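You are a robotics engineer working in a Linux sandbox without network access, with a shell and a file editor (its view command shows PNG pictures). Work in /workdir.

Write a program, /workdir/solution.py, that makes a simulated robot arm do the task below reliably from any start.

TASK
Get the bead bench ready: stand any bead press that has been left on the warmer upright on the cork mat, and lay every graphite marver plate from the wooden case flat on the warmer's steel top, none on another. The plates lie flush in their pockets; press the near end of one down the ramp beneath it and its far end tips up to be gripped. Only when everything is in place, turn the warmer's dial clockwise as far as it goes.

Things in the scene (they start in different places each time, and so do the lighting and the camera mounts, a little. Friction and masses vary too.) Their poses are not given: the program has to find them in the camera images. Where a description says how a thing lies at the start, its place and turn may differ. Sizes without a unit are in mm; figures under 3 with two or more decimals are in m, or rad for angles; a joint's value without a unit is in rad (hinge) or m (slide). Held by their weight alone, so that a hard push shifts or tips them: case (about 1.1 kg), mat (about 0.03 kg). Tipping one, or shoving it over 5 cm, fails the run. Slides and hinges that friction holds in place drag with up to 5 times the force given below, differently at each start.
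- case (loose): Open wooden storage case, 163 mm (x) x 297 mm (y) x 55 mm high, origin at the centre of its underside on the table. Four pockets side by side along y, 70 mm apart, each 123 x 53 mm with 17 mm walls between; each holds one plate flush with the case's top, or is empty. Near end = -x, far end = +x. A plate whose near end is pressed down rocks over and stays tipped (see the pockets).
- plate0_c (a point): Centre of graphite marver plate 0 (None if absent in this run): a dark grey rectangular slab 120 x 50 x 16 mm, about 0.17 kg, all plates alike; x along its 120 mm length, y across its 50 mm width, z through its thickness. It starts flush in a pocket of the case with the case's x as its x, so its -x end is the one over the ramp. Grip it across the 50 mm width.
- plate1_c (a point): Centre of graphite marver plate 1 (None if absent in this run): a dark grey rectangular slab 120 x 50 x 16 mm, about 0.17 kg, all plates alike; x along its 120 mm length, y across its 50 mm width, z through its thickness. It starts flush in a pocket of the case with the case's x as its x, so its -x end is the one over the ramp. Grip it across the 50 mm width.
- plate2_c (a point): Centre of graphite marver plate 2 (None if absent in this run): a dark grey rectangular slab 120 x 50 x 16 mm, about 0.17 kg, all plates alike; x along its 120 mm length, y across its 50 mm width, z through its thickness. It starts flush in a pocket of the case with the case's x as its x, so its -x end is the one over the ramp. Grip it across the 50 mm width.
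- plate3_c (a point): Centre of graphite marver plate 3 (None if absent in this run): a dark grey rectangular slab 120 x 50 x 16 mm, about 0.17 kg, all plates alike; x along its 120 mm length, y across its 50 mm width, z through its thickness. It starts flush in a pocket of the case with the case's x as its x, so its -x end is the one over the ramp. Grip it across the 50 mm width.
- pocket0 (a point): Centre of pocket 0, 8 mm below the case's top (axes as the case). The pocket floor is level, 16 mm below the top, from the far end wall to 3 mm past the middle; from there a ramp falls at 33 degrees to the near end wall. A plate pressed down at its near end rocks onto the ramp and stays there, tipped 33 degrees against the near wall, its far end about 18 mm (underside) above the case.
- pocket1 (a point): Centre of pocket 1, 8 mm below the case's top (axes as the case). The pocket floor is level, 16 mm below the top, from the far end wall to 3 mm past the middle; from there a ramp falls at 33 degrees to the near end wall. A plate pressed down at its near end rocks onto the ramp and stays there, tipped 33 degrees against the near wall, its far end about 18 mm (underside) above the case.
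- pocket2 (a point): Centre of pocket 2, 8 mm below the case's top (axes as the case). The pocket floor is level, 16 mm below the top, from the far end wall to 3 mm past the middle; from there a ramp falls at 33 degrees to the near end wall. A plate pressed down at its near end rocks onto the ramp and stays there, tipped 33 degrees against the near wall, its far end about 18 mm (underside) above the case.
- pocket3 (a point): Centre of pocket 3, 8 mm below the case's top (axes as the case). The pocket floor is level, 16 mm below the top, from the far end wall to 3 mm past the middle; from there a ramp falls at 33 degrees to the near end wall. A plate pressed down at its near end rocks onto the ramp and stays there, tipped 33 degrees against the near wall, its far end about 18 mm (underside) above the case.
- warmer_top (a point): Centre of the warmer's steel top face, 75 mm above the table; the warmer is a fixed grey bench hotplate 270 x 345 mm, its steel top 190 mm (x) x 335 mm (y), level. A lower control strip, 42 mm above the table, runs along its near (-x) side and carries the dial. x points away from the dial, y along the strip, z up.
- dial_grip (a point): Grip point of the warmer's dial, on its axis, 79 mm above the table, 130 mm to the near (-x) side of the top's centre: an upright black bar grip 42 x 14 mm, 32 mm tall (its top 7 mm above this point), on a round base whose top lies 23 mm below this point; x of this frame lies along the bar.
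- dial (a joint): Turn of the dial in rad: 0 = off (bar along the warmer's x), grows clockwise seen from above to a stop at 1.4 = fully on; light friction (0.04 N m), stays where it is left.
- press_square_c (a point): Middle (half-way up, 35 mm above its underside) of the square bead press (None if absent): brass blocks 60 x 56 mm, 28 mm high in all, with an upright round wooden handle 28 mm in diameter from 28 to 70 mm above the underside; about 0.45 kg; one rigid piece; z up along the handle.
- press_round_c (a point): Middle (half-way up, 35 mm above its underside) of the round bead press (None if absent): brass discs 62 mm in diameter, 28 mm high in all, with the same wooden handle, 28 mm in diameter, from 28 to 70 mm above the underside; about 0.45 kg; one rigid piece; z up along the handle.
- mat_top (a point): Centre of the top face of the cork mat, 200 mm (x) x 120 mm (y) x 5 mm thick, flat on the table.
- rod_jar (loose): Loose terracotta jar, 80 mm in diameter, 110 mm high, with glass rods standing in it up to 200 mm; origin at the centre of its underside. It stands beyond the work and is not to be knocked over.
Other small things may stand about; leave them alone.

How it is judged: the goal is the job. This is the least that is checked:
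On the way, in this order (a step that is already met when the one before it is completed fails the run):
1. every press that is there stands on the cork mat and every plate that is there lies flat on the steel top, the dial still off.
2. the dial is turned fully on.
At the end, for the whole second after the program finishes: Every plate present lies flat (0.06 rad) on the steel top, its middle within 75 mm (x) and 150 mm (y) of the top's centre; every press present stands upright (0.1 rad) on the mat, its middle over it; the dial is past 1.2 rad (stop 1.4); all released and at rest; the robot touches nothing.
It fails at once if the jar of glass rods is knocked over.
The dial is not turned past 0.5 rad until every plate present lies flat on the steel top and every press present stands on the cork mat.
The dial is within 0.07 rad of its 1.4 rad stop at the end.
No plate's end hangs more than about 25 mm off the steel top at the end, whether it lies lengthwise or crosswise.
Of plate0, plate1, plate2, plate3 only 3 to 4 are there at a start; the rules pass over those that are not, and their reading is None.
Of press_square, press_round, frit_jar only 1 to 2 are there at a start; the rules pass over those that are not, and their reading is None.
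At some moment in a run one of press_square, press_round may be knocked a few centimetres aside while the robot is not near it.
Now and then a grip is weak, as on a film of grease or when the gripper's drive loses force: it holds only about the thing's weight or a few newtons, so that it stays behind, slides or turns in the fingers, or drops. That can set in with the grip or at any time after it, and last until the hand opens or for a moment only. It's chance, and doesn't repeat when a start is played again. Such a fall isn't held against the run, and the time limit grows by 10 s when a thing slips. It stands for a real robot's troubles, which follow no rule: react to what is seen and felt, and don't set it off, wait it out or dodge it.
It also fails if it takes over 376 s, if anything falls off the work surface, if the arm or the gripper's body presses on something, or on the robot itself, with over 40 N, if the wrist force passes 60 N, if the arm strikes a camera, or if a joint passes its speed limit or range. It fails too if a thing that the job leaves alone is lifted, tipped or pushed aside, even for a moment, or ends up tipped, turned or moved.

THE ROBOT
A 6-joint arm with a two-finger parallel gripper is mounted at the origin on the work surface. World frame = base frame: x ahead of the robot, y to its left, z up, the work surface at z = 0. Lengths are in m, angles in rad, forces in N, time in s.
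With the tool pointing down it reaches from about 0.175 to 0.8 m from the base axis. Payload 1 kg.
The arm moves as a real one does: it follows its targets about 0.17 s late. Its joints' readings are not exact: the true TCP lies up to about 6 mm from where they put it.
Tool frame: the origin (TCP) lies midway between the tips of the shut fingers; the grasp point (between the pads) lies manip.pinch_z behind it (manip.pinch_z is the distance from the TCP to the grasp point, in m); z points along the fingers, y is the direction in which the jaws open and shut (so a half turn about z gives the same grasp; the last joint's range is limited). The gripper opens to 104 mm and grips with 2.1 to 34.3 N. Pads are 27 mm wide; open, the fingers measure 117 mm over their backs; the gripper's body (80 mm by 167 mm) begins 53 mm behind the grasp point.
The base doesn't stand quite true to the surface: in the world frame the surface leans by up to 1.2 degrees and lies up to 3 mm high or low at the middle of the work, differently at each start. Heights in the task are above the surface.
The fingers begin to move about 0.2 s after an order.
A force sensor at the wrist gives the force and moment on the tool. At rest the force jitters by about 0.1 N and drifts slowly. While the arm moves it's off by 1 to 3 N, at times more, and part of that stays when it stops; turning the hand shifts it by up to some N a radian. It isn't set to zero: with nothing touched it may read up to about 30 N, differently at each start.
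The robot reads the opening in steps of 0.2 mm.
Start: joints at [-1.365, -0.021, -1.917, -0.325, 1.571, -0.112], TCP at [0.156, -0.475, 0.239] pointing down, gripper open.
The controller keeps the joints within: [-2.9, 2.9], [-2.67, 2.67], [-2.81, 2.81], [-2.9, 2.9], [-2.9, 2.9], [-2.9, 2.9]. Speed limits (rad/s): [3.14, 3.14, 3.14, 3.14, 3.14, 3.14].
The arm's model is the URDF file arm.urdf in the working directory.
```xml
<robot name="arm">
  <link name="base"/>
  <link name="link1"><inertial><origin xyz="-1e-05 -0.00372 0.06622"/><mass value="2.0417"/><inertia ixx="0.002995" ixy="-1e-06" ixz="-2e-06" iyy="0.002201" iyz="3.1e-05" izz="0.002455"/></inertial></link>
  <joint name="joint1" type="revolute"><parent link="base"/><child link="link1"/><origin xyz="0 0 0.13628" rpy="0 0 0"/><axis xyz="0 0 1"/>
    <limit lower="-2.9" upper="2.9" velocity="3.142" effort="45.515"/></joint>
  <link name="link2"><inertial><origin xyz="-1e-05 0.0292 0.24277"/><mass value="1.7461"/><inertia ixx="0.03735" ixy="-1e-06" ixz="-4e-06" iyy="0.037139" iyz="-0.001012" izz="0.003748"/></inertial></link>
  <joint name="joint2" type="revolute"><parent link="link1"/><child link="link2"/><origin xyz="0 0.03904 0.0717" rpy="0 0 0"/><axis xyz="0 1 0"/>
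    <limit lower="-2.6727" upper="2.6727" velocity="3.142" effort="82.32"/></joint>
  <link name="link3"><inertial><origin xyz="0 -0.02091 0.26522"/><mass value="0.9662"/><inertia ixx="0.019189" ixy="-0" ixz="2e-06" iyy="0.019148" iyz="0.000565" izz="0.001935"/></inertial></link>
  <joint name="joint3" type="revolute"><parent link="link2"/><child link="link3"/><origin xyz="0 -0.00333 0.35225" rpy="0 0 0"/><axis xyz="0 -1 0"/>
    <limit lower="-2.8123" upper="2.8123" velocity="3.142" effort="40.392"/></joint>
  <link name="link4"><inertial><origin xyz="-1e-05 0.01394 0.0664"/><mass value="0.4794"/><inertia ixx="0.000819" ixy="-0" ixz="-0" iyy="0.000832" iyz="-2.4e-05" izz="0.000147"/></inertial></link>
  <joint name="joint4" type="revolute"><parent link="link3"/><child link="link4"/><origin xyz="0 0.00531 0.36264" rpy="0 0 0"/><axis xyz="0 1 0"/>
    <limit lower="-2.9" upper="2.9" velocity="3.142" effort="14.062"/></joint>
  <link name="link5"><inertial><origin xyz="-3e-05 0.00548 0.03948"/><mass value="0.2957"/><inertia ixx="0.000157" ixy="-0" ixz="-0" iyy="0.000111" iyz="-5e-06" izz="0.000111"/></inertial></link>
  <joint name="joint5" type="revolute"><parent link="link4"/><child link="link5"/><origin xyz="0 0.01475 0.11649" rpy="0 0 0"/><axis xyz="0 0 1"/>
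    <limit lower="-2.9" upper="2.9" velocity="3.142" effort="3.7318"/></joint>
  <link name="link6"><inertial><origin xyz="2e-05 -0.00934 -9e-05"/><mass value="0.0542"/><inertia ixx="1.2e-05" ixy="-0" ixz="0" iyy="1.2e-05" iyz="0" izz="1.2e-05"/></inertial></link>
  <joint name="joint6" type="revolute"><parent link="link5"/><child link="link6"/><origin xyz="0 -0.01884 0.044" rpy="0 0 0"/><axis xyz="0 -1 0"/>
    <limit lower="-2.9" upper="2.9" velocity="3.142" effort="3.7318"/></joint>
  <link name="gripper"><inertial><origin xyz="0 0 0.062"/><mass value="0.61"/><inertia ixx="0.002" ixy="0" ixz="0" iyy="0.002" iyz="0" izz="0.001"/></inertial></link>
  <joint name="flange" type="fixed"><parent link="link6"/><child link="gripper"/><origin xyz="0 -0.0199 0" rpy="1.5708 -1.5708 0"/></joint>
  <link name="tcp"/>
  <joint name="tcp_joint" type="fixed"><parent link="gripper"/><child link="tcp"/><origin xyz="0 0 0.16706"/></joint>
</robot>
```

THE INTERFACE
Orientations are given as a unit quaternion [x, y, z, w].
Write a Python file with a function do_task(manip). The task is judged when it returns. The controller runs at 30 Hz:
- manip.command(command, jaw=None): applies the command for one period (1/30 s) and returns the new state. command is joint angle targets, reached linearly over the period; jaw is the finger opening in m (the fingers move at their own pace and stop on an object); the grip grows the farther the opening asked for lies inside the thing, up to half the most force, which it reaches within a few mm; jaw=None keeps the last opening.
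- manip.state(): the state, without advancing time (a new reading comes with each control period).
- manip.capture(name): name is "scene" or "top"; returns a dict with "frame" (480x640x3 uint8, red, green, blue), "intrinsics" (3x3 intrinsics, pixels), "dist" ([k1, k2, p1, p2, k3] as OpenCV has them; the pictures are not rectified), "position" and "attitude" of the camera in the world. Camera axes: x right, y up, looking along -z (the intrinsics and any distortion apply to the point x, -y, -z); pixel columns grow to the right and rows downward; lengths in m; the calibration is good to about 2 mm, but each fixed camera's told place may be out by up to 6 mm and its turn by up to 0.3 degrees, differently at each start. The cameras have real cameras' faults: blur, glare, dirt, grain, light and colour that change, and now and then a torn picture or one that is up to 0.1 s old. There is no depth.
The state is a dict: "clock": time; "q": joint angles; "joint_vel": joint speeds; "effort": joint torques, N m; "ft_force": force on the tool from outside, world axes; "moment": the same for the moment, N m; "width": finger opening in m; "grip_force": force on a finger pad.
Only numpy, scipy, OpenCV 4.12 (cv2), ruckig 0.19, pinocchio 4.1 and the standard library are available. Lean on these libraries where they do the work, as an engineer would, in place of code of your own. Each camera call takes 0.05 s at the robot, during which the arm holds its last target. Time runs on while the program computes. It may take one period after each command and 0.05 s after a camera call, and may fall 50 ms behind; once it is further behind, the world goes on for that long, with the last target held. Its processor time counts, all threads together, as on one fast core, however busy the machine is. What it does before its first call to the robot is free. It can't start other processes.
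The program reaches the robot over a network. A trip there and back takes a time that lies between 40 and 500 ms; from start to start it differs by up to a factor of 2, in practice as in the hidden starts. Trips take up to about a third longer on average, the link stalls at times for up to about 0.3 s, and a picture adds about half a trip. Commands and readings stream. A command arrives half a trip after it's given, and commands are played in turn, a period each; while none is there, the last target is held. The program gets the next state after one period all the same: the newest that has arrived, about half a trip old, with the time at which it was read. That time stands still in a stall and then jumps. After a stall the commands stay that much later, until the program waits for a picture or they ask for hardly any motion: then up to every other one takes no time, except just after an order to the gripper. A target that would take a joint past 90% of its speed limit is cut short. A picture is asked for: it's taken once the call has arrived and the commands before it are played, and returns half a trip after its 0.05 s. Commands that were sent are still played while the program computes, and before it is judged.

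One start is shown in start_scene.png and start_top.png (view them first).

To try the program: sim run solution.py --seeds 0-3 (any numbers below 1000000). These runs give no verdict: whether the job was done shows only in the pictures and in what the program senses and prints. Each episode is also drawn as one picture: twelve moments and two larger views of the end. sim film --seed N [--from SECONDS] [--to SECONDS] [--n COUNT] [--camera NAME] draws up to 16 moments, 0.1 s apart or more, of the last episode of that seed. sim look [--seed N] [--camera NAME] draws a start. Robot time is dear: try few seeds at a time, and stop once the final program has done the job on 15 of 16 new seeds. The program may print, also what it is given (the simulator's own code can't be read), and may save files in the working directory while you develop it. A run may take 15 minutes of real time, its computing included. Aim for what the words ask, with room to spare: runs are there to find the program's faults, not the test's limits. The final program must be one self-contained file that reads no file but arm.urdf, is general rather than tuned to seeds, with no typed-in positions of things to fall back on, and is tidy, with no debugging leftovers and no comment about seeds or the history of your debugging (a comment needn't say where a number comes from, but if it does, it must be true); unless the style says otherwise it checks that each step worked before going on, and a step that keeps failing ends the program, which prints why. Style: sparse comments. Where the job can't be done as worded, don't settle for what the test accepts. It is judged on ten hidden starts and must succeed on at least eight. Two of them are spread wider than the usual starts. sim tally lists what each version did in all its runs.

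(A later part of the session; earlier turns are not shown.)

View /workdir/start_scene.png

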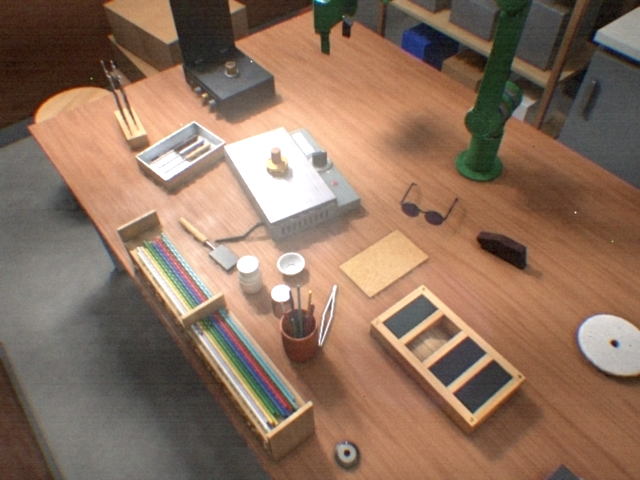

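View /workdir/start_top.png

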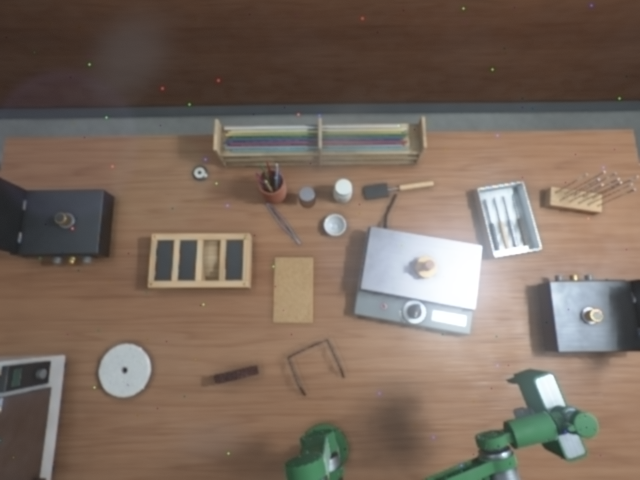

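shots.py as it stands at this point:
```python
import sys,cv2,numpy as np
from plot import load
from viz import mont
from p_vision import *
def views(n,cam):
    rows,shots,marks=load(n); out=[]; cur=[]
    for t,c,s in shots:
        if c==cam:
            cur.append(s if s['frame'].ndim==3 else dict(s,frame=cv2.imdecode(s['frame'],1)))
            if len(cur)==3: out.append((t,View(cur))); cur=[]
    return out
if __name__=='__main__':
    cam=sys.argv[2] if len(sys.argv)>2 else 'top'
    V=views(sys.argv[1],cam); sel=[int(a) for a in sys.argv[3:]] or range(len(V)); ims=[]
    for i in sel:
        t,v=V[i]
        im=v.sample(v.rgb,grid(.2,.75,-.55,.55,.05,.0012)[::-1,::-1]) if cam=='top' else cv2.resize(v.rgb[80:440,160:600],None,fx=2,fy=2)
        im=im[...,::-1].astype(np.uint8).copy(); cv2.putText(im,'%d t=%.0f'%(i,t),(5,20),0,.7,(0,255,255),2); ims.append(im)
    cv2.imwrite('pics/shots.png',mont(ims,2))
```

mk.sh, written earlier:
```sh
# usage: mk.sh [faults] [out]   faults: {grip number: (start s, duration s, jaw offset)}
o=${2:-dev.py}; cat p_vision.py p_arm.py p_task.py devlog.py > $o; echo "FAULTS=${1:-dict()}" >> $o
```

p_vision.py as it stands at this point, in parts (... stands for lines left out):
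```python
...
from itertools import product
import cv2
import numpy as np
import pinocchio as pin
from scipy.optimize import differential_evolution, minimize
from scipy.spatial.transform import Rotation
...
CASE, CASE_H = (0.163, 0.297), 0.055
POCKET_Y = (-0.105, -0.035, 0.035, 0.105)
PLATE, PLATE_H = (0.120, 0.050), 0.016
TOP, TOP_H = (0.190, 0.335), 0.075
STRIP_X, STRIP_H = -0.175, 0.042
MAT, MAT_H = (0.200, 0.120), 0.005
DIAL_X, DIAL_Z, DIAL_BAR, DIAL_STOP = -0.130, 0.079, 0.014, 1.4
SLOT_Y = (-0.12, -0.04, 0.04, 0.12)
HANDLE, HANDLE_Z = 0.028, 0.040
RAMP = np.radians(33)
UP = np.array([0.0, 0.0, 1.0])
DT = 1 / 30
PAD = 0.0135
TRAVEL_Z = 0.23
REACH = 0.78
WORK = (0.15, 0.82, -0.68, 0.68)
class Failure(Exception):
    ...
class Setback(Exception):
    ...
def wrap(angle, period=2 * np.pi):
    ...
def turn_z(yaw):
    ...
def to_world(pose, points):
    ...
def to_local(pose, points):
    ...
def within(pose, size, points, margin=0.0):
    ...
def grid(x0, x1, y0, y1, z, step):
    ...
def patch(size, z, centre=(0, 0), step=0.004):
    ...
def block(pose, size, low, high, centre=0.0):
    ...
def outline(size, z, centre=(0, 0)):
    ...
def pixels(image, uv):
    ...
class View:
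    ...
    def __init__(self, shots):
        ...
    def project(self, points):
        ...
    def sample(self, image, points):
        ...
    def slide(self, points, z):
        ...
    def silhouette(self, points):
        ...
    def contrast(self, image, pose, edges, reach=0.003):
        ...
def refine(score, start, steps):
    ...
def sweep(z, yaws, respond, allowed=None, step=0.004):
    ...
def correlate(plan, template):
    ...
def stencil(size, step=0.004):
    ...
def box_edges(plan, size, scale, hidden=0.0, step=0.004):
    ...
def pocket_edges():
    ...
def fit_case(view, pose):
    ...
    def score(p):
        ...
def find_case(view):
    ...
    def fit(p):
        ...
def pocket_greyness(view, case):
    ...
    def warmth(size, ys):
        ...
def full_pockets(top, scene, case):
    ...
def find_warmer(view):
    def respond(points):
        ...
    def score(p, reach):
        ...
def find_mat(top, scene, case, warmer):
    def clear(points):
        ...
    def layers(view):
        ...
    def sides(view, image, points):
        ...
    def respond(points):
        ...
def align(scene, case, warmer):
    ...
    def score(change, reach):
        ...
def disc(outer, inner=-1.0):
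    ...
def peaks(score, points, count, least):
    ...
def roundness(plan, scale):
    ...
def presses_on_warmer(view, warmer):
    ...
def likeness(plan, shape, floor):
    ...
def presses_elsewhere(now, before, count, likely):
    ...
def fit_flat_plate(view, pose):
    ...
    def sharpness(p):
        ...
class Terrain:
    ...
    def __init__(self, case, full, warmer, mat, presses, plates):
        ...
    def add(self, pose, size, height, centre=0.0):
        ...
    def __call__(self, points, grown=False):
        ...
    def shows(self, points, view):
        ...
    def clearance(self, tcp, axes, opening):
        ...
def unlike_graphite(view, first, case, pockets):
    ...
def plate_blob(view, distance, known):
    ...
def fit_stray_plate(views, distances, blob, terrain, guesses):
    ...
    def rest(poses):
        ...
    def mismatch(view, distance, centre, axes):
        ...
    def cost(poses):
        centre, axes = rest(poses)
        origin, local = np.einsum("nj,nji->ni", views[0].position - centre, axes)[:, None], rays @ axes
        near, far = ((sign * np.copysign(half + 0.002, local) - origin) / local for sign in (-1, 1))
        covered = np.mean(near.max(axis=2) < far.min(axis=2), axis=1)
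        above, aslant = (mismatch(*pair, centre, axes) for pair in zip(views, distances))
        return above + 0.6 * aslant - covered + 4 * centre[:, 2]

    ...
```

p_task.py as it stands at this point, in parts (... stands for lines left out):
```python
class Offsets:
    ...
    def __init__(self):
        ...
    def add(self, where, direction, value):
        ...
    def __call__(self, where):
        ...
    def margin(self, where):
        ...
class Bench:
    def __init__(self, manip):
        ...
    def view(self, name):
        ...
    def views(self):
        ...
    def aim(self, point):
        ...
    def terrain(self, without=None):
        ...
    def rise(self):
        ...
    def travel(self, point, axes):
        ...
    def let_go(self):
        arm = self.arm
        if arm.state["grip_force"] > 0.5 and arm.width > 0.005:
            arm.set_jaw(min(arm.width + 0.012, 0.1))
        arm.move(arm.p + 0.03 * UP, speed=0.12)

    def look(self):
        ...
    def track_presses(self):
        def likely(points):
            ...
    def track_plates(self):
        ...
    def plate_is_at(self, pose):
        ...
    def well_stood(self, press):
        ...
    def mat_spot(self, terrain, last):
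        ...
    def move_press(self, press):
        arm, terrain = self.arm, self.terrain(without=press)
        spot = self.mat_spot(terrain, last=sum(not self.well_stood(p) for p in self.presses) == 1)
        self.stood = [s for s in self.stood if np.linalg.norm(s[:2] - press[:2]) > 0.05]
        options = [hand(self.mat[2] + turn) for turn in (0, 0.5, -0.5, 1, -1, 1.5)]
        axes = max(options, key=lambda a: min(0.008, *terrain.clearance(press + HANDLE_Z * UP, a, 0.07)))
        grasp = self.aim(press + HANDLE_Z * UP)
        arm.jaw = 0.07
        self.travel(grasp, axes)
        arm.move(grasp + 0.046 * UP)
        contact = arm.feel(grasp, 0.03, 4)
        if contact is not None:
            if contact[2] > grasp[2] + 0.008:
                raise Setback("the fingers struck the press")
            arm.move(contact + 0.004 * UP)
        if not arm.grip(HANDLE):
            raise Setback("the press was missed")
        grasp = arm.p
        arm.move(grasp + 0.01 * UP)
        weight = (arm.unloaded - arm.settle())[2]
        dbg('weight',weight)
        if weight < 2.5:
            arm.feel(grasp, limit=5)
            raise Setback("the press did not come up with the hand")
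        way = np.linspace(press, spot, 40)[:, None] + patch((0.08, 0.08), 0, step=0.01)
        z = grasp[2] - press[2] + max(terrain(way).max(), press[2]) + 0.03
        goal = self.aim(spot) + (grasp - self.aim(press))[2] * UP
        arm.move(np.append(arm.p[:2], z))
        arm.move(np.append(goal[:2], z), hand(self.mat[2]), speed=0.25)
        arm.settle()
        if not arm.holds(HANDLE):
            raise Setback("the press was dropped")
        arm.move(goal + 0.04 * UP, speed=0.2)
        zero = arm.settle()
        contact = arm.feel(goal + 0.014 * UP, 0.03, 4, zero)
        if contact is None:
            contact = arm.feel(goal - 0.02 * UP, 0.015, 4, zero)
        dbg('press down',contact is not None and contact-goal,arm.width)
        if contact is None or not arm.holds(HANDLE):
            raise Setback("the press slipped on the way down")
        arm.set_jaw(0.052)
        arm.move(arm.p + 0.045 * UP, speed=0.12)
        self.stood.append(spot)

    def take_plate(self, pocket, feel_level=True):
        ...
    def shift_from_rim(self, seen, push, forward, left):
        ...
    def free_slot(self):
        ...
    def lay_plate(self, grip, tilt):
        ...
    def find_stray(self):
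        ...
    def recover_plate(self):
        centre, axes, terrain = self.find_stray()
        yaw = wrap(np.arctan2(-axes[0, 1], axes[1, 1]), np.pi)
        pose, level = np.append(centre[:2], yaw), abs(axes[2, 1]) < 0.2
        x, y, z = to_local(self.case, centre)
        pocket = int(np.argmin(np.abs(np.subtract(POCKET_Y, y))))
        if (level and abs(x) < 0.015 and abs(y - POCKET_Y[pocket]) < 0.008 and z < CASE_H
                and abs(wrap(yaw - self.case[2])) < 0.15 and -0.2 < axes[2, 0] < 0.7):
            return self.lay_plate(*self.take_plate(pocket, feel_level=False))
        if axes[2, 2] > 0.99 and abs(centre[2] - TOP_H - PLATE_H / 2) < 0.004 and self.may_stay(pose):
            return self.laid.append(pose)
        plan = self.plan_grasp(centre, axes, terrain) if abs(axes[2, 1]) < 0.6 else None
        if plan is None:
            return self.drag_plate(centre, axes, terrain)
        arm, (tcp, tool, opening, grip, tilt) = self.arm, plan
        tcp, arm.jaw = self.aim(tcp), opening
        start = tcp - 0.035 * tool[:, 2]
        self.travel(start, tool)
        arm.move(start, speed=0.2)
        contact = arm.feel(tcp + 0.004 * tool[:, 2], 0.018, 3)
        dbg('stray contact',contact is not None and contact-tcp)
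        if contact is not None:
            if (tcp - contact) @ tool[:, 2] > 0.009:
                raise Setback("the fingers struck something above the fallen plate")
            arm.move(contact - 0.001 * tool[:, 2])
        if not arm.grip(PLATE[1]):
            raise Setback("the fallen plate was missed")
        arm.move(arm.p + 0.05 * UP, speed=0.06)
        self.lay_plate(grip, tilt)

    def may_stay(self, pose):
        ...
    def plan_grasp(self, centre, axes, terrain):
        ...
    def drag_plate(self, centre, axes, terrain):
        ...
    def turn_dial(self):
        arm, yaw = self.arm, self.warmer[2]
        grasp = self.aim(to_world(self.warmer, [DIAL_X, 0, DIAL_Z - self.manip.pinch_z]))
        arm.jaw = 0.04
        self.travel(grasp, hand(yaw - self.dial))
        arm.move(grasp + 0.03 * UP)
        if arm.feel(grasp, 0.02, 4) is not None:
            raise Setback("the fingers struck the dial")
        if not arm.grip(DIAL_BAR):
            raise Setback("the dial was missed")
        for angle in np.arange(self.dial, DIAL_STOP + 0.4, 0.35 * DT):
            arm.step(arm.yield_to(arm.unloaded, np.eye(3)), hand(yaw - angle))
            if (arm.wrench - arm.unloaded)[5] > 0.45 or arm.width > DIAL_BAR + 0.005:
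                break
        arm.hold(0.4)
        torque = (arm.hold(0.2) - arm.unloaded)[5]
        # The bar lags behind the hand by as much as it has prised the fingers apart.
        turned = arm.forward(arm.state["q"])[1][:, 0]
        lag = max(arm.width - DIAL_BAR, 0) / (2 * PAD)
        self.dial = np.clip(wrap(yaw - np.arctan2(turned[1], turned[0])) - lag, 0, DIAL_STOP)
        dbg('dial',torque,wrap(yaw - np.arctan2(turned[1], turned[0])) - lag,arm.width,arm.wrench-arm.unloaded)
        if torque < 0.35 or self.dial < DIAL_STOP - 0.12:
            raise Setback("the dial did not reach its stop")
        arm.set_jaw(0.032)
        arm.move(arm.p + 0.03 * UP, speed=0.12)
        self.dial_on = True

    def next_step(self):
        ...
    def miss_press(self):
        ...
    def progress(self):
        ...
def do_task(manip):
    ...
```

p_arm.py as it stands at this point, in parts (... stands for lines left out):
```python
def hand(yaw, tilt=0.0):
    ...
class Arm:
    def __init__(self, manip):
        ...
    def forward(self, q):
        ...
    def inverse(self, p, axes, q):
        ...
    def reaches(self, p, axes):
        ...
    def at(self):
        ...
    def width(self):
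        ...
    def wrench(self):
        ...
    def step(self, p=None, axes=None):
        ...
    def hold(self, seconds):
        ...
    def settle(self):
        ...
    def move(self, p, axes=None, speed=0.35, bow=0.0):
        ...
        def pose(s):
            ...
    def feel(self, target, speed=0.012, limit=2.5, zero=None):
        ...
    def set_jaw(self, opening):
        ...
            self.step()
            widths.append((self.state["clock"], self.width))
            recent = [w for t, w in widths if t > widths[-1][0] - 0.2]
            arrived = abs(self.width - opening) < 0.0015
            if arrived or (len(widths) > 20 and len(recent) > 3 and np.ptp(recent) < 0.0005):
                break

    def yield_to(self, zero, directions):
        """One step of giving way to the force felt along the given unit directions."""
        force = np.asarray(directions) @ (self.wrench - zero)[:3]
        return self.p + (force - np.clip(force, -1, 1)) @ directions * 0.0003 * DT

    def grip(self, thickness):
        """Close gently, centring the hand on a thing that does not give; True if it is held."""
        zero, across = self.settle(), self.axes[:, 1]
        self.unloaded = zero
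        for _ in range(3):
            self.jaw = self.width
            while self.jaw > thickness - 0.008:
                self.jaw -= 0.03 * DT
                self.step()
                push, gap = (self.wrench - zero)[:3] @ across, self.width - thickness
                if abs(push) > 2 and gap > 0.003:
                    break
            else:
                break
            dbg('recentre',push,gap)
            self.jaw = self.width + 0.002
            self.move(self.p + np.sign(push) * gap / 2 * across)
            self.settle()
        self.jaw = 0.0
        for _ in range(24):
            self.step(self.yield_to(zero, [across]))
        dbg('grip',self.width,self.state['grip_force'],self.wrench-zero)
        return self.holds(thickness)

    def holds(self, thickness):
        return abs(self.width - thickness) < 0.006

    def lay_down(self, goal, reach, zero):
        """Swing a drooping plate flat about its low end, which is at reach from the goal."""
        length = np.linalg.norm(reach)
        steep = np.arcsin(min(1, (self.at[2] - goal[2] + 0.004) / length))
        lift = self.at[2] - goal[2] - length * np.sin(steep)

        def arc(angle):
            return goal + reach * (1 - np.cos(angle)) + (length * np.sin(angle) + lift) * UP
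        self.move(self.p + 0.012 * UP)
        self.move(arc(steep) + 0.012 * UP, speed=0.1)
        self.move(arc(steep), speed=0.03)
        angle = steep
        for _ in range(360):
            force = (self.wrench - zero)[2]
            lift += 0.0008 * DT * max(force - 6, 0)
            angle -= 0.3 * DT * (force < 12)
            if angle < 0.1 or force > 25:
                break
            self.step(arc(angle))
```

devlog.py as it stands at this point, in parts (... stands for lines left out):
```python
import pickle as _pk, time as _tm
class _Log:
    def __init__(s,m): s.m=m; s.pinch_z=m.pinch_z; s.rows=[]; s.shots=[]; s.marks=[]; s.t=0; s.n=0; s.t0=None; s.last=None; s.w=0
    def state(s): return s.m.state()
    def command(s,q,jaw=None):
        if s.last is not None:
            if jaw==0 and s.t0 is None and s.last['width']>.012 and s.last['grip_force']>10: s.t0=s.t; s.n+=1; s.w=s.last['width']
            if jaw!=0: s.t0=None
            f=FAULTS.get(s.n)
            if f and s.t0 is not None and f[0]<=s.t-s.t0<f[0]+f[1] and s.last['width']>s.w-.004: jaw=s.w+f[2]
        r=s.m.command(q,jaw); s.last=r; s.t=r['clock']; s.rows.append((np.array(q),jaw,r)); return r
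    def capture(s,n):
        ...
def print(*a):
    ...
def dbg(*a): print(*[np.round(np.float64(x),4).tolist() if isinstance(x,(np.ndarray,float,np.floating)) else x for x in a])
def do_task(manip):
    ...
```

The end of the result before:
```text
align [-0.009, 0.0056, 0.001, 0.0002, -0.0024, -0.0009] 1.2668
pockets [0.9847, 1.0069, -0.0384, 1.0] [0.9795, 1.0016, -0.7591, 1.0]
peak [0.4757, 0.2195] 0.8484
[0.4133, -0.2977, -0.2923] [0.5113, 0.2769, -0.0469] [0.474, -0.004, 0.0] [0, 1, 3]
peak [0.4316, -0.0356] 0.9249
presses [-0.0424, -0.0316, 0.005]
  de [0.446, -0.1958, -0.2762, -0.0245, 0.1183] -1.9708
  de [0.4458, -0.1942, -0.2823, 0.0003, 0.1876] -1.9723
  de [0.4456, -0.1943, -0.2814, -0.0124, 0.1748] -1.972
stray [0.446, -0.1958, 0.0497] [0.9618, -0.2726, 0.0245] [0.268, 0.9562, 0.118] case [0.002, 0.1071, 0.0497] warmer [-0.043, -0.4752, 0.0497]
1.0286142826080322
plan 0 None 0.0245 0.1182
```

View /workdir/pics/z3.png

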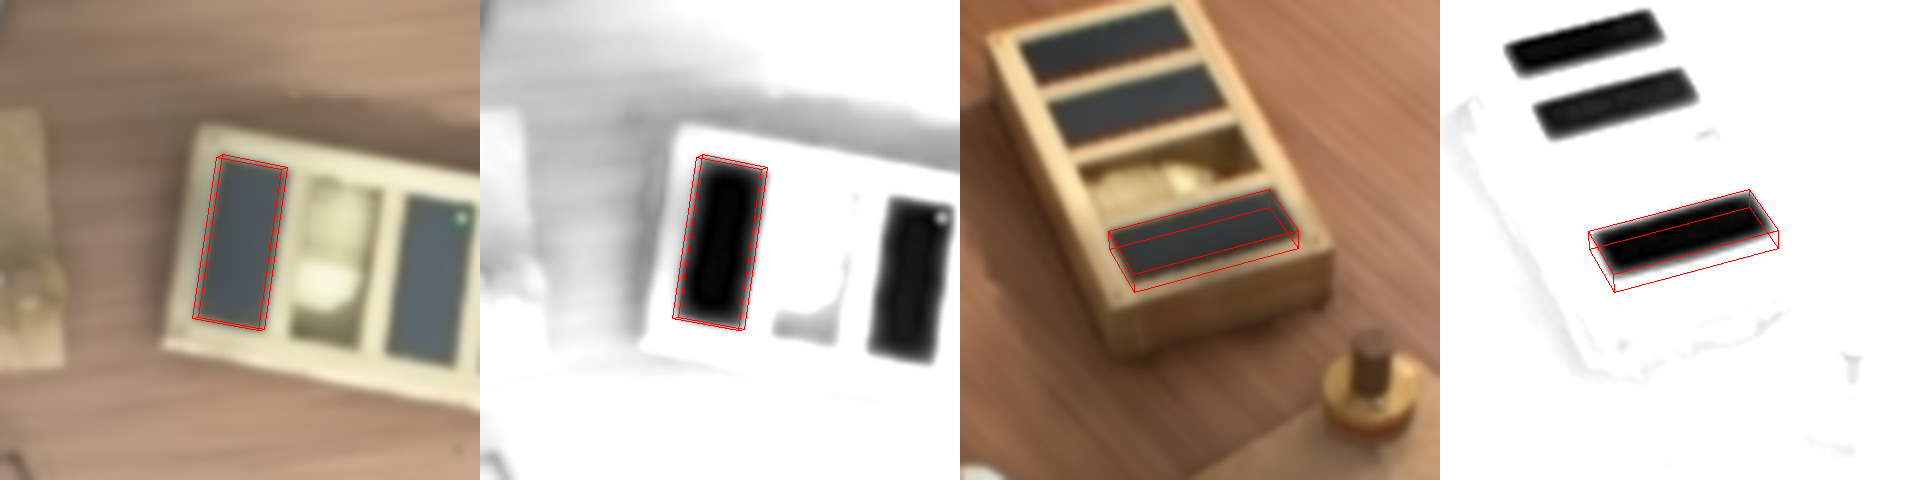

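```bash
cd /workdir; sed -i 's/ - covered + 4 \* centre\[:, 2\]/ - covered + 4 * centre[:, 2] + 0.15 * np.abs(np.sin(2 * poses[4]))/' p_vision.py; sed -i 's/abs(axes\[2, 1\]) < 0.2$/abs(axes[2, 1]) < 0.3/' p_task.py; sh mk.sh '{2:(2.0,.5,.004),4:(4.6,.5,.004),6:(0,9,.0001),8:(5.2,.5,.004)}'; sim run dev.py --seeds 1 | grep -v -e ' peak '
```

```text
seed 1: ran (253.71 s, 7.49 s of it while the program computed)
  peaks (forces smoothed over 0.04 s; joint_speed as a share of its limit): {'wrist_N': 19.52, 'joint_speed': 0.5}
  printed:
    data/run_1695526892.pkl
       0.0 align [-0.009, 0.0056, 0.001, 0.0002, -0.0024, -0.0009] 1.2668
       0.0 pockets [0.9847, 1.0069, -0.0384, 1.0] [0.9795, 1.0016, -0.7591, 1.0]
       0.0 [0.4133, -0.2977, -0.2923] [0.5113, 0.2769, -0.0469] [0.474, -0.004, 0.0] [0, 1, 3]
      12.0 grip 0.0276 17.1507 [0.405, -0.6232, 0.2317, -0.0745, 0.0186, -0.0007]
      12.8 weight 3.1295
      18.8 press down [0.0012, 0.0, -0.0003] 0.0276
      22.4 presses [-0.0121, 0.0093, 0.005]
      32.0 level 0.0042 x 0.0076 tilt 0.576
      36.1 recentre 2.122 0.0071
      38.1 grip 0.0499 4.9109 [-0.1685, -0.209, 0.2012, -0.1053, 0.0003, -0.0214]
      39.1 lift [-0.4925, 0.9524, -0.0469, 0.0163, -0.0134, 0.0128]
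      41.2 moving a plate: the plate was dropped
      43.6 presses [-0.0427, -0.0315, 0.005]
      46.9   de [0.4445, -0.1975, -0.3158, 0.0225, 0.0007] -1.4192
      46.9   de [0.4452, -0.1975, -0.3121, 0.0265, 0.0053] -1.4183
      46.9   de [0.4447, -0.1948, -0.2395, -0.5283, -0.0259] -1.4512
      46.9 stray [0.4447, -0.1948, 0.0489] [0.839, -0.2049, 0.5041] [0.2498, 0.968, -0.0223] case [-0.0012, 0.1059, 0.0489] warmer [-0.0444, -0.4743, 0.0489]
      54.1 level 0.0042 x 0.0068 tilt 0.576
      59.1 grip 0.0501 3.8999 [0.0887, -0.785, -0.3756, -0.1657, 0.0507, -0.0189]
      60.2 lift [-0.1836, -0.5631, -0.6535, -0.0199, 0.0158, -0.0164]
      62.2 recovering a plate: the plate was dropped
      64.6 presses [-0.0427, -0.0313, 0.005]
      67.9   de [0.447, -0.1966, -0.3195, 0.023, 0.0014] -1.4348
      67.9   de [0.4463, -0.1941, -0.2293, -0.5612, -0.03] -1.4802
      67.9   de [0.4464, -0.1943, -0.2328, -0.5589, -0.0317] -1.482
      67.9 stray [0.4463, -0.1941, 0.0493] [0.8245, -0.1924, 0.5322] [0.2427, 0.9698, -0.0254] case [-0.0014, 0.1057, 0.0493] warmer [-0.0428, -0.4736, 0.0493]
      75.2 level 0.0042 x 0.0067 tilt 0.576
      80.3 grip 0.0499 17.0578 [0.166, -0.4767, -0.0925, -0.1059, 0.0049, -0.0463]
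      81.4 lift [-0.2705, -1.0344, -1.2791, -0.1204, 0.1529, -0.0435]
      86.1 recovering a plate: the plate was dropped
      89.0 presses [-0.0403, -0.0298, 0.005]
      94.7   de [0.4613, 0.223, 0.0938, 0.0001, 0.0025] -1.2555
      94.7   de [0.4615, 0.2233, 0.0907, -0.0006, 0.0035] -1.2549
      94.7   de [0.4613, 0.2235, 0.0917, -0.0007, -0.0007] -1.2559
      94.7 stray [0.4613, 0.223, 0.0831] [0.9956, 0.0937, -0.0001] [-0.0937, 0.9956, 0.0025] case [-0.1172, 0.5072, 0.0831] warmer [-0.0473, -0.0561, 0.0831]
      94.7 plan 168 (0.078, array([0.   , 0.   , 0.003]), np.float64(0.0)) -0.0001 0.0025
     103.8 stray contact [0.0004, 0.0, -0.0016]
     106.5 grip 0.0501 17.0081 [-0.2291, 0.0478, -3.1275, 0.1211, 0.0304, -0.0029]
     115.4 down [0.0015, 0.0009, -0.0011] 0.0501
     119.4 presses [-0.0414, -0.0307, 0.005]
     119.4 seen [0.0066, -0.0014] [0.0002, -0.0038, -0.0004] 0.4245
     130.2 level 0.0051 x 0.0069 tilt 0.576
     135.2 grip 0.0505 16.8471 [-0.1215, -1.2539, 0.0249, -0.1939, -0.0296, -0.117]
     136.4 lift [-1.1882, -1.9774, -1.5343, -0.3654, 0.323, -0.0989]
     146.0 down [0.0003, 0.0001, -0.0011] 0.0005
     146.0 moving a plate: the plate slipped on the way down
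     149.6 presses [-0.0416, -0.0308, 0.005]
     155.3   de [0.49, -0.5566, 1.2318, -0.0758, -0.0002] -1.7871
     155.3   de [0.4909, -0.5559, 1.2336, -0.0758, -0.0] -1.7855
     155.3   de [0.4901, -0.5558, 1.2517, -0.0769, -0.0019] -1.7846
     155.3 stray [0.49, -0.5566, 0.0124] [-0.3316, -0.9404, -0.0757] [0.9431, -0.3326, 0.0002] case [0.1487, -0.2259, 0.0124] warmer [0.0178, -0.8336, 0.0124]
     155.3 plan 226 (0.078, array([0.   , 0.   , 0.003]), np.float64(0.0)) -0.0758 0.0002
     163.4 stray contact False
     165.7 grip 0.0505 16.912 [-0.348, -0.5151, 0.6102, 0.0543, 0.1251, -0.0021]
     176.8 down [0.0016, -0.0009, 0.0002] 0.0499
     180.8 presses [-0.0417, -0.0309, 0.005]
     180.8 seen [0.0007, -0.002] [0.0074, -0.0007, -0.0231] 0.4727
     190.9 level 0.0058 x 0.0065 tilt 0.576
     195.8 grip 0.0503 16.9263 [0.7981, -1.5989, -0.1272, -0.2062, -0.0092, -0.1025]
     196.8 lift [-0.3483, -1.5812, -2.1623, -0.2426, 0.2405, -0.0789]
     201.8 moving a plate: the plate was dropped
     204.4 presses [-0.0406, -0.0298, 0.005]
     210.3   de [0.4879, 0.1412, -0.4195, -0.0013, -0.0002] -1.2571
     210.3   de [0.4879, 0.141, -0.4274, 0.0001, 0.0003] -1.2562
     210.3   de [0.4877, 0.1412, -0.4141, -0.0039, 0.0024] -1.2563
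     210.3 stray [0.4879, 0.1412, 0.0831] [0.9133, -0.4073, 0.0013] [0.4073, 0.9133, -0.0002] case [-0.0661, 0.4379, 0.0831] warmer [-0.017, -0.1367, 0.0831]
     210.3 plan 177 (0.078, array([-0.   ,  0.   ,  0.003]), np.float64(0.0)) 0.0013 -0.0002
     219.2 stray contact [0.0005, 0.0002, -0.002]
     222.0 grip 0.0499 17.1135 [-0.4975, -0.1989, -2.1191, -0.1412, 0.1342, 0.0253]
     230.1 down [0.0015, 0.0004, -0.001] 0.0499
     233.9 presses [-0.0405, -0.03, 0.005]
     233.9 seen [0.0054, -0.0039] [-0.0015, 0.0019, -0.0133] 0.5196
     241.9 grip 0.0141 16.983 [1.5985, -2.1143, -0.6361, -0.2763, -0.2897, -0.1379]
     246.9 dial 0.8011 1.4091 0.0165 [3.8175, 0.1719, -3.3024, 0.1605, -0.7245, 0.8]
     250.7 presses [-0.0405, -0.0298, 0.005]
     250.7 The bench is ready.
seed 1 drawn, picture: /workdir/pics/film_32_1.png
1 run
```

```bash
cd /workdir; python plot.py - 34 64; python shots.py - top 7 9 10 13 14 16
```

View /workdir/pics/plot.png

View /workdir/pics/film_32_1.png

```text
Traceback (most recent call last):
  File "/workdir/shots.py", line 16, in <module>
    t,v=V[i]
        ~^^^
IndexError: list index out of range
```

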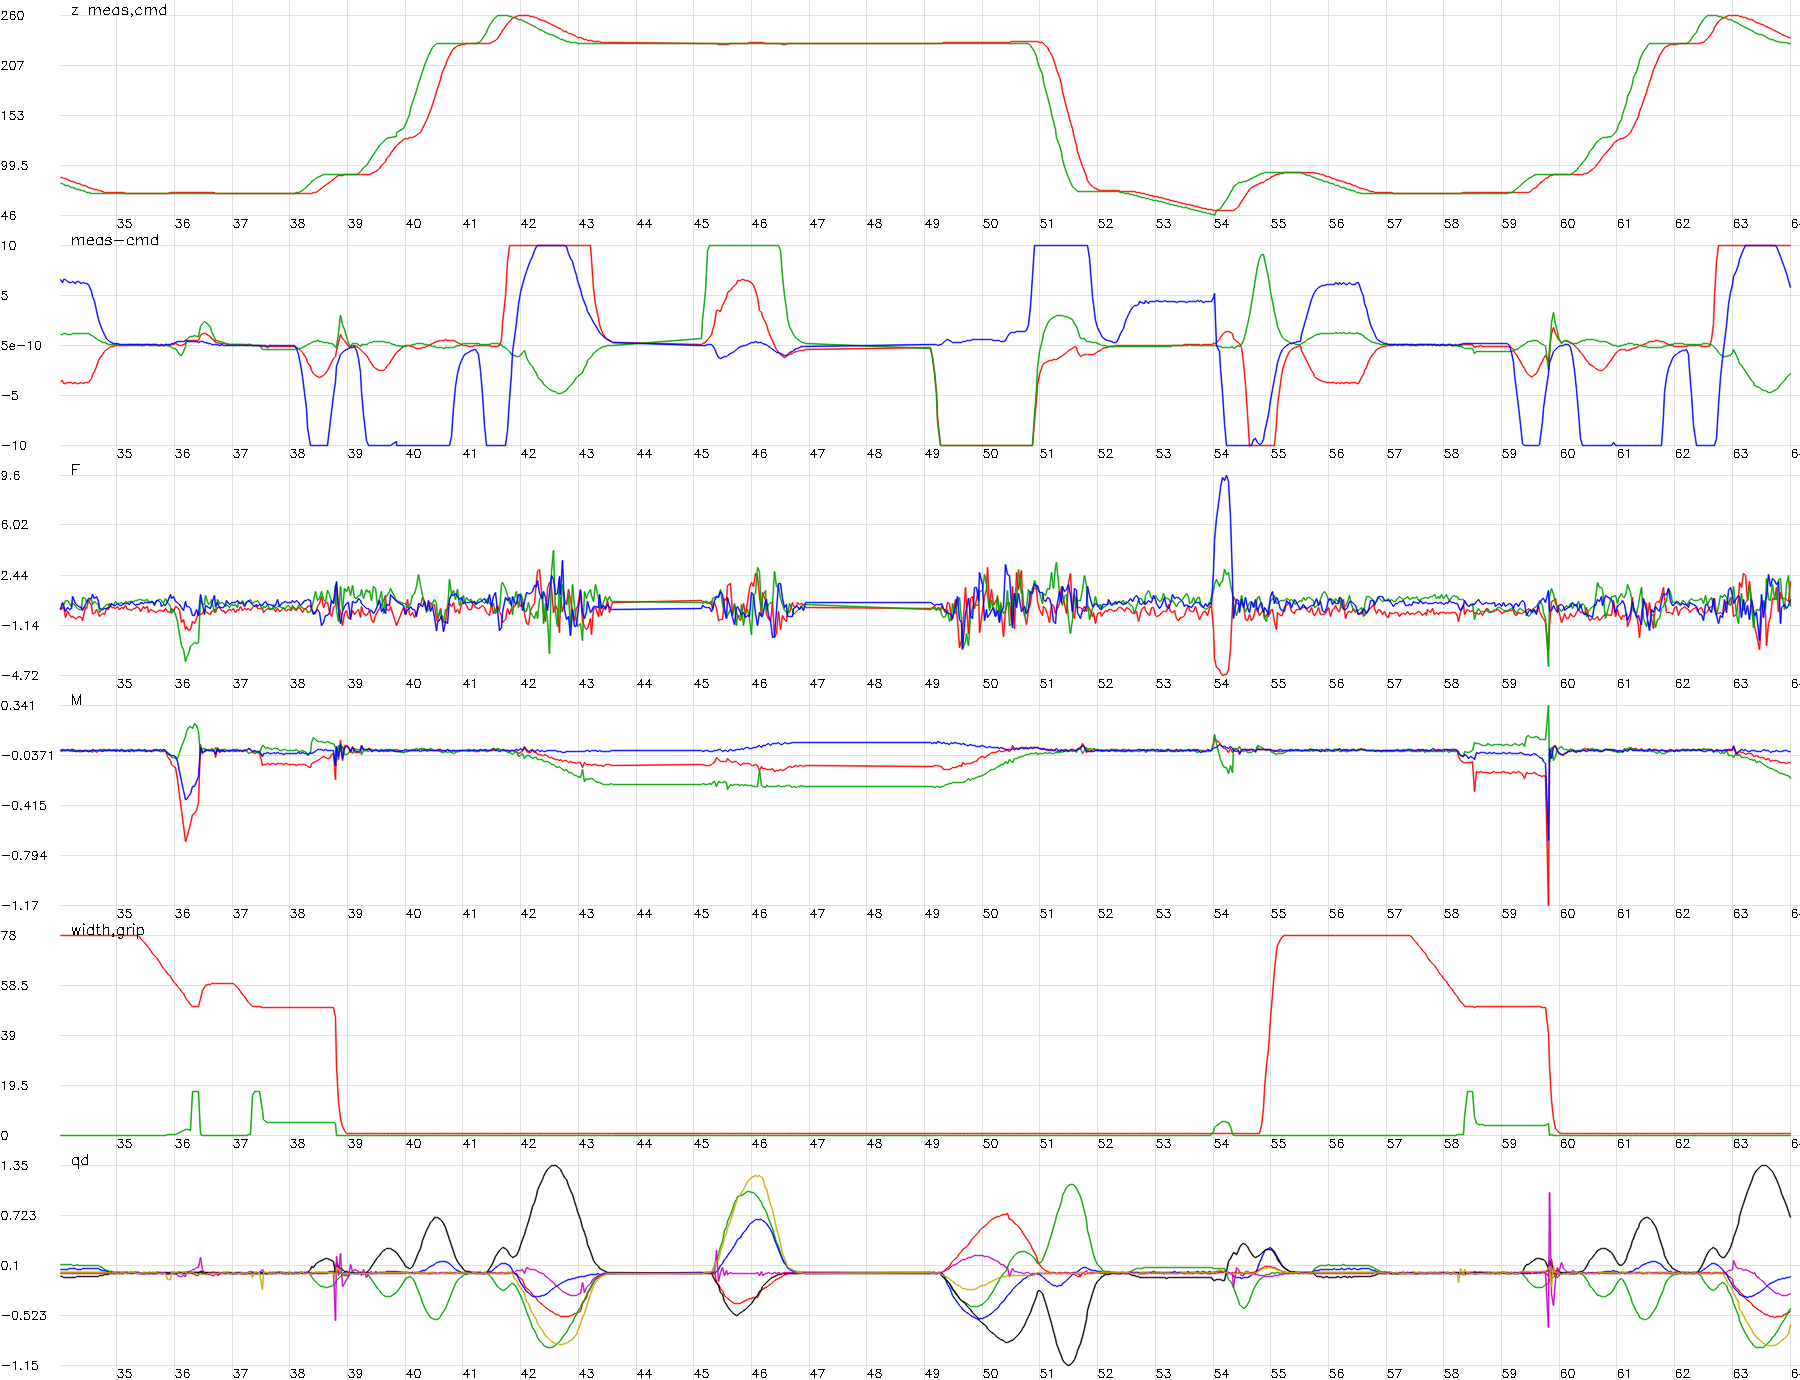

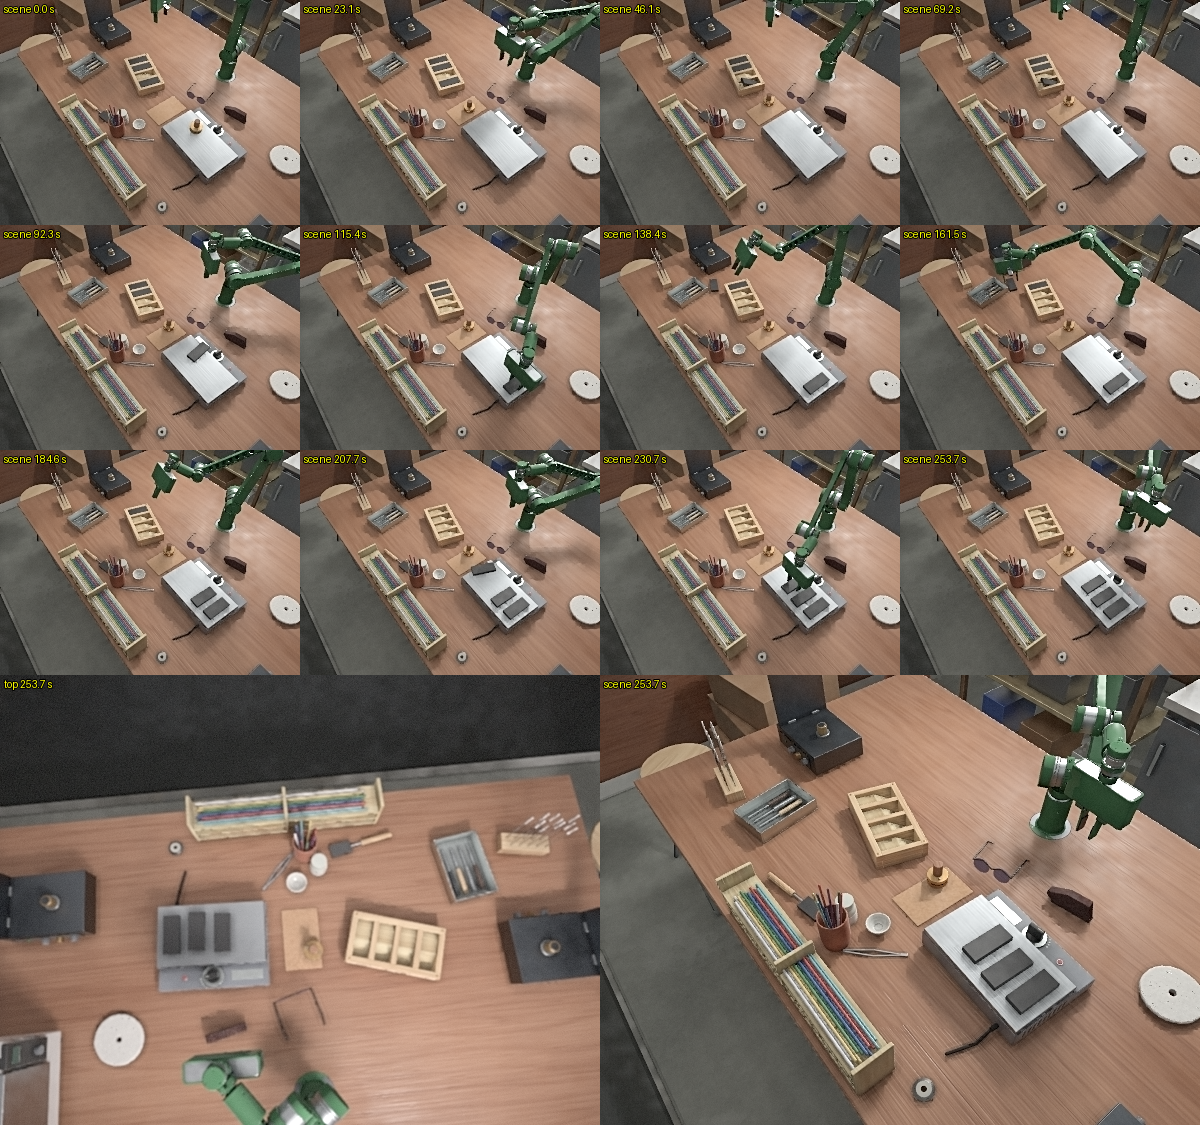

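```bash
cd /workdir; python - <<'E'
s=open('p_arm.py').read()
a=s.index("    def grip("); b=s.index("    def lay_down")
s=s[:a]+'''    def grip(self, thickness):
        """Close gently, centring the hand on a thing that does not give; True if it is held firmly."""
        self.unloaded, across = self.settle(), self.axes[:, 1]
        for _ in range(5):
            self.jaw = self.width
            while self.jaw > thickness - 0.008:
                self.jaw -= 0.03 * DT
                self.step()
                push, gap = (self.wrench - self.unloaded)[:3] @ across, self.width - thickness
                if abs(push) > 2 and gap > 0.003:
                    dbg('recentre',push,gap)
                    self.jaw = self.width + 0.002
                    self.move(self.p + np.sign(push) * gap / 2 * across)
                    self.settle()
                    break
            else:
                for _ in range(24):
                    self.step(self.yield_to([across]))
                dbg('grip',self.width,self.state['grip_force'],self.wrench-self.unloaded)
                if self.state["grip_force"] > 10 or self.width < thickness - 0.004:
                    return self.holds(thickness)
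                self.set_jaw(thickness + 0.014)
        return False

    def holds(self, thickness):
        return -0.004 < self.width - thickness < 0.006

'''+s[b:]
s=s.replace("def yield_to(self, zero, directions)","def yield_to(self, directions)").replace("@ (self.wrench - zero)[:3]\n        return self.p +","@ (self.wrench - self.unloaded)[:3]\n        return self.p +")
open('p_arm.py','w').write(s)
s=open('p_task.py').read()
s=s.replace("arm.yield_to(arm.unloaded, np.eye(3))","arm.yield_to(np.eye(3))").replace("weight < 2.5","weight < 1.8")
s=s.replace('''        if arm.state["grip_force"] > 0.5 and arm.width > 0.005:
''','''        if arm.jaw and arm.jaw < arm.width - 0.002:
''')
open('p_task.py','w').write(s)
s=open('devlog.py').read()
a=s.index("            if jaw==0 and s.t0"); b=s.index("        r=s.m.command")
s=s[:a]+'''            shut=bool(jaw) and jaw<s.last['width']-.006
            if shut and s.t0 is None and s.last['grip_force']>10: s.t0=s.t; s.n+=1; s.w=s.last['width']; s.j=jaw; s.go=None
            if s.t0 is not None and (not jaw or jaw>s.w): s.t0=None
            f=FAULTS.get(s.n)
            if f and s.t0 is not None:
                p=_B.arm.p; side=np.sign(_B.warmer[1]); d=-side*to_local(_B.warmer,p)[1]-.1725
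                if s.go is None and (d<f[0][0] if isinstance(f[0],list) else s.t-s.t0>f[0] if f[0]<20 else p[2]>f[0]/1e3): s.go=s.t; print('FAULT',s.n,f)
                if s.go is not None and s.t-s.go<f[1]: jaw=s.w+f[2]
'''+s[b:]
s+='''_bi=Bench.__init__
def _init(s,m):
    global _B
    _B=s; _bi(s,m)
Bench.__init__=_init
'''
open('devlog.py','w').write(s)
E
sh mk.sh '{1:([.0],.5,.004),5:([.12],.5,.004),7:([.2],.5,.004),9:([.07],.5,.004)}'; sim run dev.py --seeds 4-5 | grep -v -e ' peak ' -e ' de '
```

```text
seed 4: ran (258.27 s, 7.72 s of it while the program computed)
  peaks (forces smoothed over 0.04 s; joint_speed as a share of its limit): {'wrist_N': 12.79, 'joint_speed': 0.49}
  printed:
    data/run_2234530654.pkl
       0.0 align [-0.0006, -0.001, -0.013, 0.003, -0.0035, -0.007] 1.1519
       0.0 pockets [0.9826, 0.9535, 1.0, 1.0599] [0.9756, 0.9968, 1.0, 1.0511]
       0.0 [0.5337, -0.309, -0.1869] [0.5211, 0.2712, -0.1361] [0.522, -0.04, 0.0] [0, 1, 2, 3]
      12.4 FAULT 1 ([0.0], 0.5, 0.004)
      13.1 grip 0.0315 0.0 [0.1144, 0.2207, 0.0778, 0.0031, -0.0082, 0.0029]
      15.1 grip 0.0276 17.1486 [0.4664, 0.4223, 0.4259, -0.0018, -0.012, 0.0061]
      15.8 weight 2.8818
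      20.6 press down [0.0011, 0.0002, 0.0348] 0.0268
      24.3 presses [-0.0181, 0.0082, 0.005]
      34.1 level 0.0067 x 0.007 tilt 0.576
      39.5 grip 0.0499 17.0907 [0.1316, -0.3414, -0.3716, -0.0681, -0.0093, -0.0221]
      40.5 lift [0.1174, -0.2891, -1.3944, 0.0037, 0.1036, 0.0001]
      50.4 down [0.0014, 0.0014, 0.0003] 0.0499
      54.6 presses [-0.0182, 0.0079, 0.005]
      54.6 seen [0.0027, 0.0042] [0.0055, -0.0021, -0.05] 0.5067
      64.5 level 0.0071 x 0.0057 tilt 0.576
      69.6 grip 0.0501 17.031 [-0.0423, -0.4491, 0.2328, -0.0149, 0.0038, -0.0059]
      70.6 lift [0.081, -0.0742, -1.3615, 0.017, 0.1005, 0.0003]
      79.8 down [0.0016, 0.0006, 0.0002] 0.0501
      83.9 presses [-0.0182, 0.0081, 0.005]
      83.9 seen [0.0036, 0.0026] [0.001, 0.0028, -0.0214] 0.5232
      94.0 level 0.0077 x 0.0058 tilt 0.576
      98.9 grip 0.0503 16.9099 [0.237, -0.5098, 0.3061, -0.08, -0.0329, -0.0264]
     100.0 lift [-0.0207, 0.1759, -1.6822, 0.0204, 0.1096, 0.0017]
     102.8 FAULT 5 ([0.12], 0.5, 0.004)
     104.6 moving a plate: the plate was dropped
     107.2 presses [-0.0182, 0.0083, 0.005]
     113.3 stray [0.4575, 0.0812, 0.0118] [0.9894, -0.1306, 0.0641] [0.1307, 0.9914, 0.0032] case [-0.1577, 0.3677, 0.0118] warmer [-0.0372, -0.1969, 0.0118]
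     113.3 plan 0 None 0.0641 0.0032
     120.1 drag [-0.0172, -0.0416, 0.0]
     129.1 presses [-0.0174, 0.0025, 0.005]
     133.4 stray [0.4414, 0.0399, 0.0151] [0.9973, 0.0517, -0.0515] [-0.0515, 0.9987, 0.0059] case [-0.1652, 0.324, 0.0151] warmer [-0.0476, -0.24, 0.0151]
     133.4 plan 81 (0.078, array([-0.044,  0.   ,  0.003]), np.float64(0.0)) -0.0515 0.0059
     142.6 stray contact False
     144.9 grip 0.0505 16.9187 [-0.243, 0.1212, -0.5045, 0.0184, -0.0056, 0.0002]
     152.9 down [0.0016, 0.0008, 0.0087] 0.0505
     156.4 presses [-0.0175, 0.0031, 0.005]
     162.2 stray [0.517, 0.2309, 0.088] [0.9866, -0.1392, 0.0855] [0.1399, 0.9902, -0.0019] case [-0.1293, 0.5262, 0.088] warmer [0.0014, -0.0405, 0.088]
     162.2 plan 228 (0.078, array([-0.   ,  0.   ,  0.003]), np.float64(0.0)) 0.0856 -0.0019
     171.4 stray contact False
     173.0 FAULT 7 ([0.2], 0.5, 0.004)
     173.7 grip 0.0539 0.0 [0.1981, 0.0873, -0.0652, 0.0075, -0.0016, 0.0006]
     175.6 grip 0.0499 17.1479 [0.3296, 0.1238, -0.0482, -0.0083, -0.0127, -0.0012]
     183.0 down [0.0011, 0.0002, 0.0007] 0.0499
     186.8 presses [-0.0175, 0.0031, 0.005]
     186.8 seen [0.0021, 0.0006] [0.0025, 0.0022, -0.0161] 0.572
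     197.2 level 0.0083 x 0.0062 tilt 0.576
     202.1 grip 0.0499 17.1119 [0.122, -1.25, -0.8002, -0.2635, 0.0497, 0.0273]
     203.1 lift [-0.3733, -2.3512, -2.1306, -0.4406, 0.258, -0.0353]
     206.3 FAULT 9 ([0.07], 0.5, 0.004)
     207.7 moving a plate: the plate was dropped
     210.3 presses [-0.0156, -0.0035, 0.005]
     215.4 stray [0.468, 0.0143, 0.0157] [0.7971, 0.6021, 0.0463] [-0.6026, 0.798, -0.0041] case [-0.134, 0.3042, 0.0157] warmer [-0.0178, -0.2617, 0.0157]
     215.4 plan 35 (0.078, array([-0.044,  0.   ,  0.007]), np.float64(0.0)) 0.0463 -0.0041
     224.4 stray contact False
     226.6 grip 0.051 16.8516 [-0.3936, -0.409, 0.1574, -0.0978, 0.0089, -0.036]
     235.0 down [0.0016, -0.0004, 0.0] 0.0508
     238.4 presses [-0.016, -0.0029, 0.005]
     238.4 seen [0.0055, -0.0015] [-0.0011, 0.0018, -0.0071] 0.5775
     246.5 grip 0.0141 16.9504 [-0.1514, 4.9469, 1.7044, 0.7968, 0.0126, -0.1459]
     251.4 dial 0.803 1.4086 0.0161 [-3.997, -1.8878, 5.883, -0.4014, 0.7425, 0.8086]
     255.2 presses [-0.016, -0.0027, 0.005]
     255.2 The bench is ready.
seed 5: ran (189.86 s, 5.42 s of it while the program computed)
  peaks (forces smoothed over 0.04 s; joint_speed as a share of its limit): {'wrist_N': 16.97, 'joint_speed': 0.49}
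  printed:
    data/run_2234530549.pkl
       0.0 align [-0.0027, 0.0083, -0.0001, -0.0089, 0.0034, -0.0114] 0.9378
       0.0 pockets [0.9817, 1.0, -0.0379, 1.1503] [1.1497, 0.604, -6.0787, 1.0]
       0.0 [0.4169, -0.3957, -0.1754] [0.5195, 0.291, 0.0181] [0.462, -0.112, 0.0] [0, 1, 3]
      12.6 FAULT 1 ([0.0], 0.5, 0.004)
      13.3 grip 0.0317 0.0 [-0.1763, -0.1989, -0.0934, -0.0188, -0.0041, 0.0013]
      15.3 grip 0.0277 17.1019 [0.132, 0.2371, -0.4835, 0.1768, -0.0859, -0.0172]
      16.2 weight 5.2956
      24.1 press down [0.0008, -0.0005, -0.0096] 0.0276
      27.9 presses [0.0491, -0.0167, 0.005]
      38.4 level -0.0036 x 0.0047 tilt 0.576
      43.6 grip 0.0503 16.9561 [0.654, -1.4564, -0.1154, -0.262, -0.1619, -0.1316]
      44.7 lift [-1.138, -3.627, -2.5111, -0.654, 0.3498, -0.215]
      54.3 down [0.0022, 0.0021, 0.0155] 0.0503
      58.9 presses [0.0491, -0.0167, 0.005]
      58.9 seen [-0.0045, 0.0052] [0.0105, -0.0065, 0.0063] 0.4301
      70.4 level -0.0055 x 0.0049 tilt 0.576
      75.4 grip 0.0503 16.9093 [-0.0619, -0.1904, 0.1128, -0.0676, -0.0532, -0.0389]
      76.4 lift [-0.1495, -0.5825, -2.0116, -0.0274, 0.1376, -0.0141]
      86.7 down [0.0013, 0.0012, -0.0026] 0.0503
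      90.9 presses [0.0489, -0.0166, 0.005]
      90.9 seen [-0.0013, 0.0034] [-0.0016, 0.0021, 0.0128] 0.3824
     102.4 level -0.0064 x 0.0058 tilt 0.576
     107.5 grip 0.0507 16.7618 [1.0453, -1.3707, 0.1561, -0.2154, -0.1465, -0.1139]
     108.6 lift [0.3577, -0.2358, -2.0538, -0.047, 0.1086, -0.0279]
     112.1 FAULT 5 ([0.12], 0.5, 0.004)
     113.9 moving a plate: the plate was dropped
     116.6 presses [0.0488, -0.0167, 0.005]
     122.5 stray [0.4898, 0.0914, 0.0147] [0.993, -0.0121, 0.1171] [0.0121, 0.9999, 0.0] case [-0.0246, 0.4904, 0.0147] warmer [-0.0334, -0.199, 0.0147]
     122.5 plan 0 None 0.1174 0.0
     129.2 drag [-0.0, -0.045, 0.0]
     138.7 presses [0.049, -0.0167, 0.005]
     143.1 stray [0.4894, 0.0363, 0.0116] [0.9954, -0.0733, 0.062] [0.0734, 0.9973, 0.0002] case [-0.0144, 0.4362, 0.0116] warmer [-0.0348, -0.2541, 0.0116]
     143.1 plan 77 (0.078, array([0.   , 0.   , 0.007]), np.float64(0.0)) 0.0621 0.0002
     152.1 stray contact False
     154.4 grip 0.0503 16.9424 [0.0742, 0.5526, 1.1842, 0.2108, 0.0051, 0.0182]
     162.6 down [0.0015, 0.0006, 0.0018] 0.0503
     166.3 presses [0.0489, -0.0166, 0.005]
     166.3 seen [-0.0032, 0.0032] [0.0017, 0.001, -0.0301] 0.4176
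     173.4 recentre 2.2129 0.0052
     174.6 FAULT 7 ([0.2], 0.5, 0.004)
     175.3 grip 0.0183 0.0 [-0.2032, -0.0353, 0.144, -0.0045, -0.0042, -0.0039]
     177.3 grip 0.014 17.0553 [-1.7725, -1.3685, 1.769, -0.1702, 0.3048, -0.1213]
     182.8 dial 0.7855 1.4243 0.0204 [-0.0714, 3.8807, 1.9036, 0.6856, 0.0051, 0.8104]
     186.8 presses [0.0489, -0.0167, 0.005]
     186.8 The bench is ready.
seed 4 drawn, picture: /workdir/pics/film_34_4.png
seed 5 drawn, picture: /workdir/pics/film_34_5.png
2 run
```

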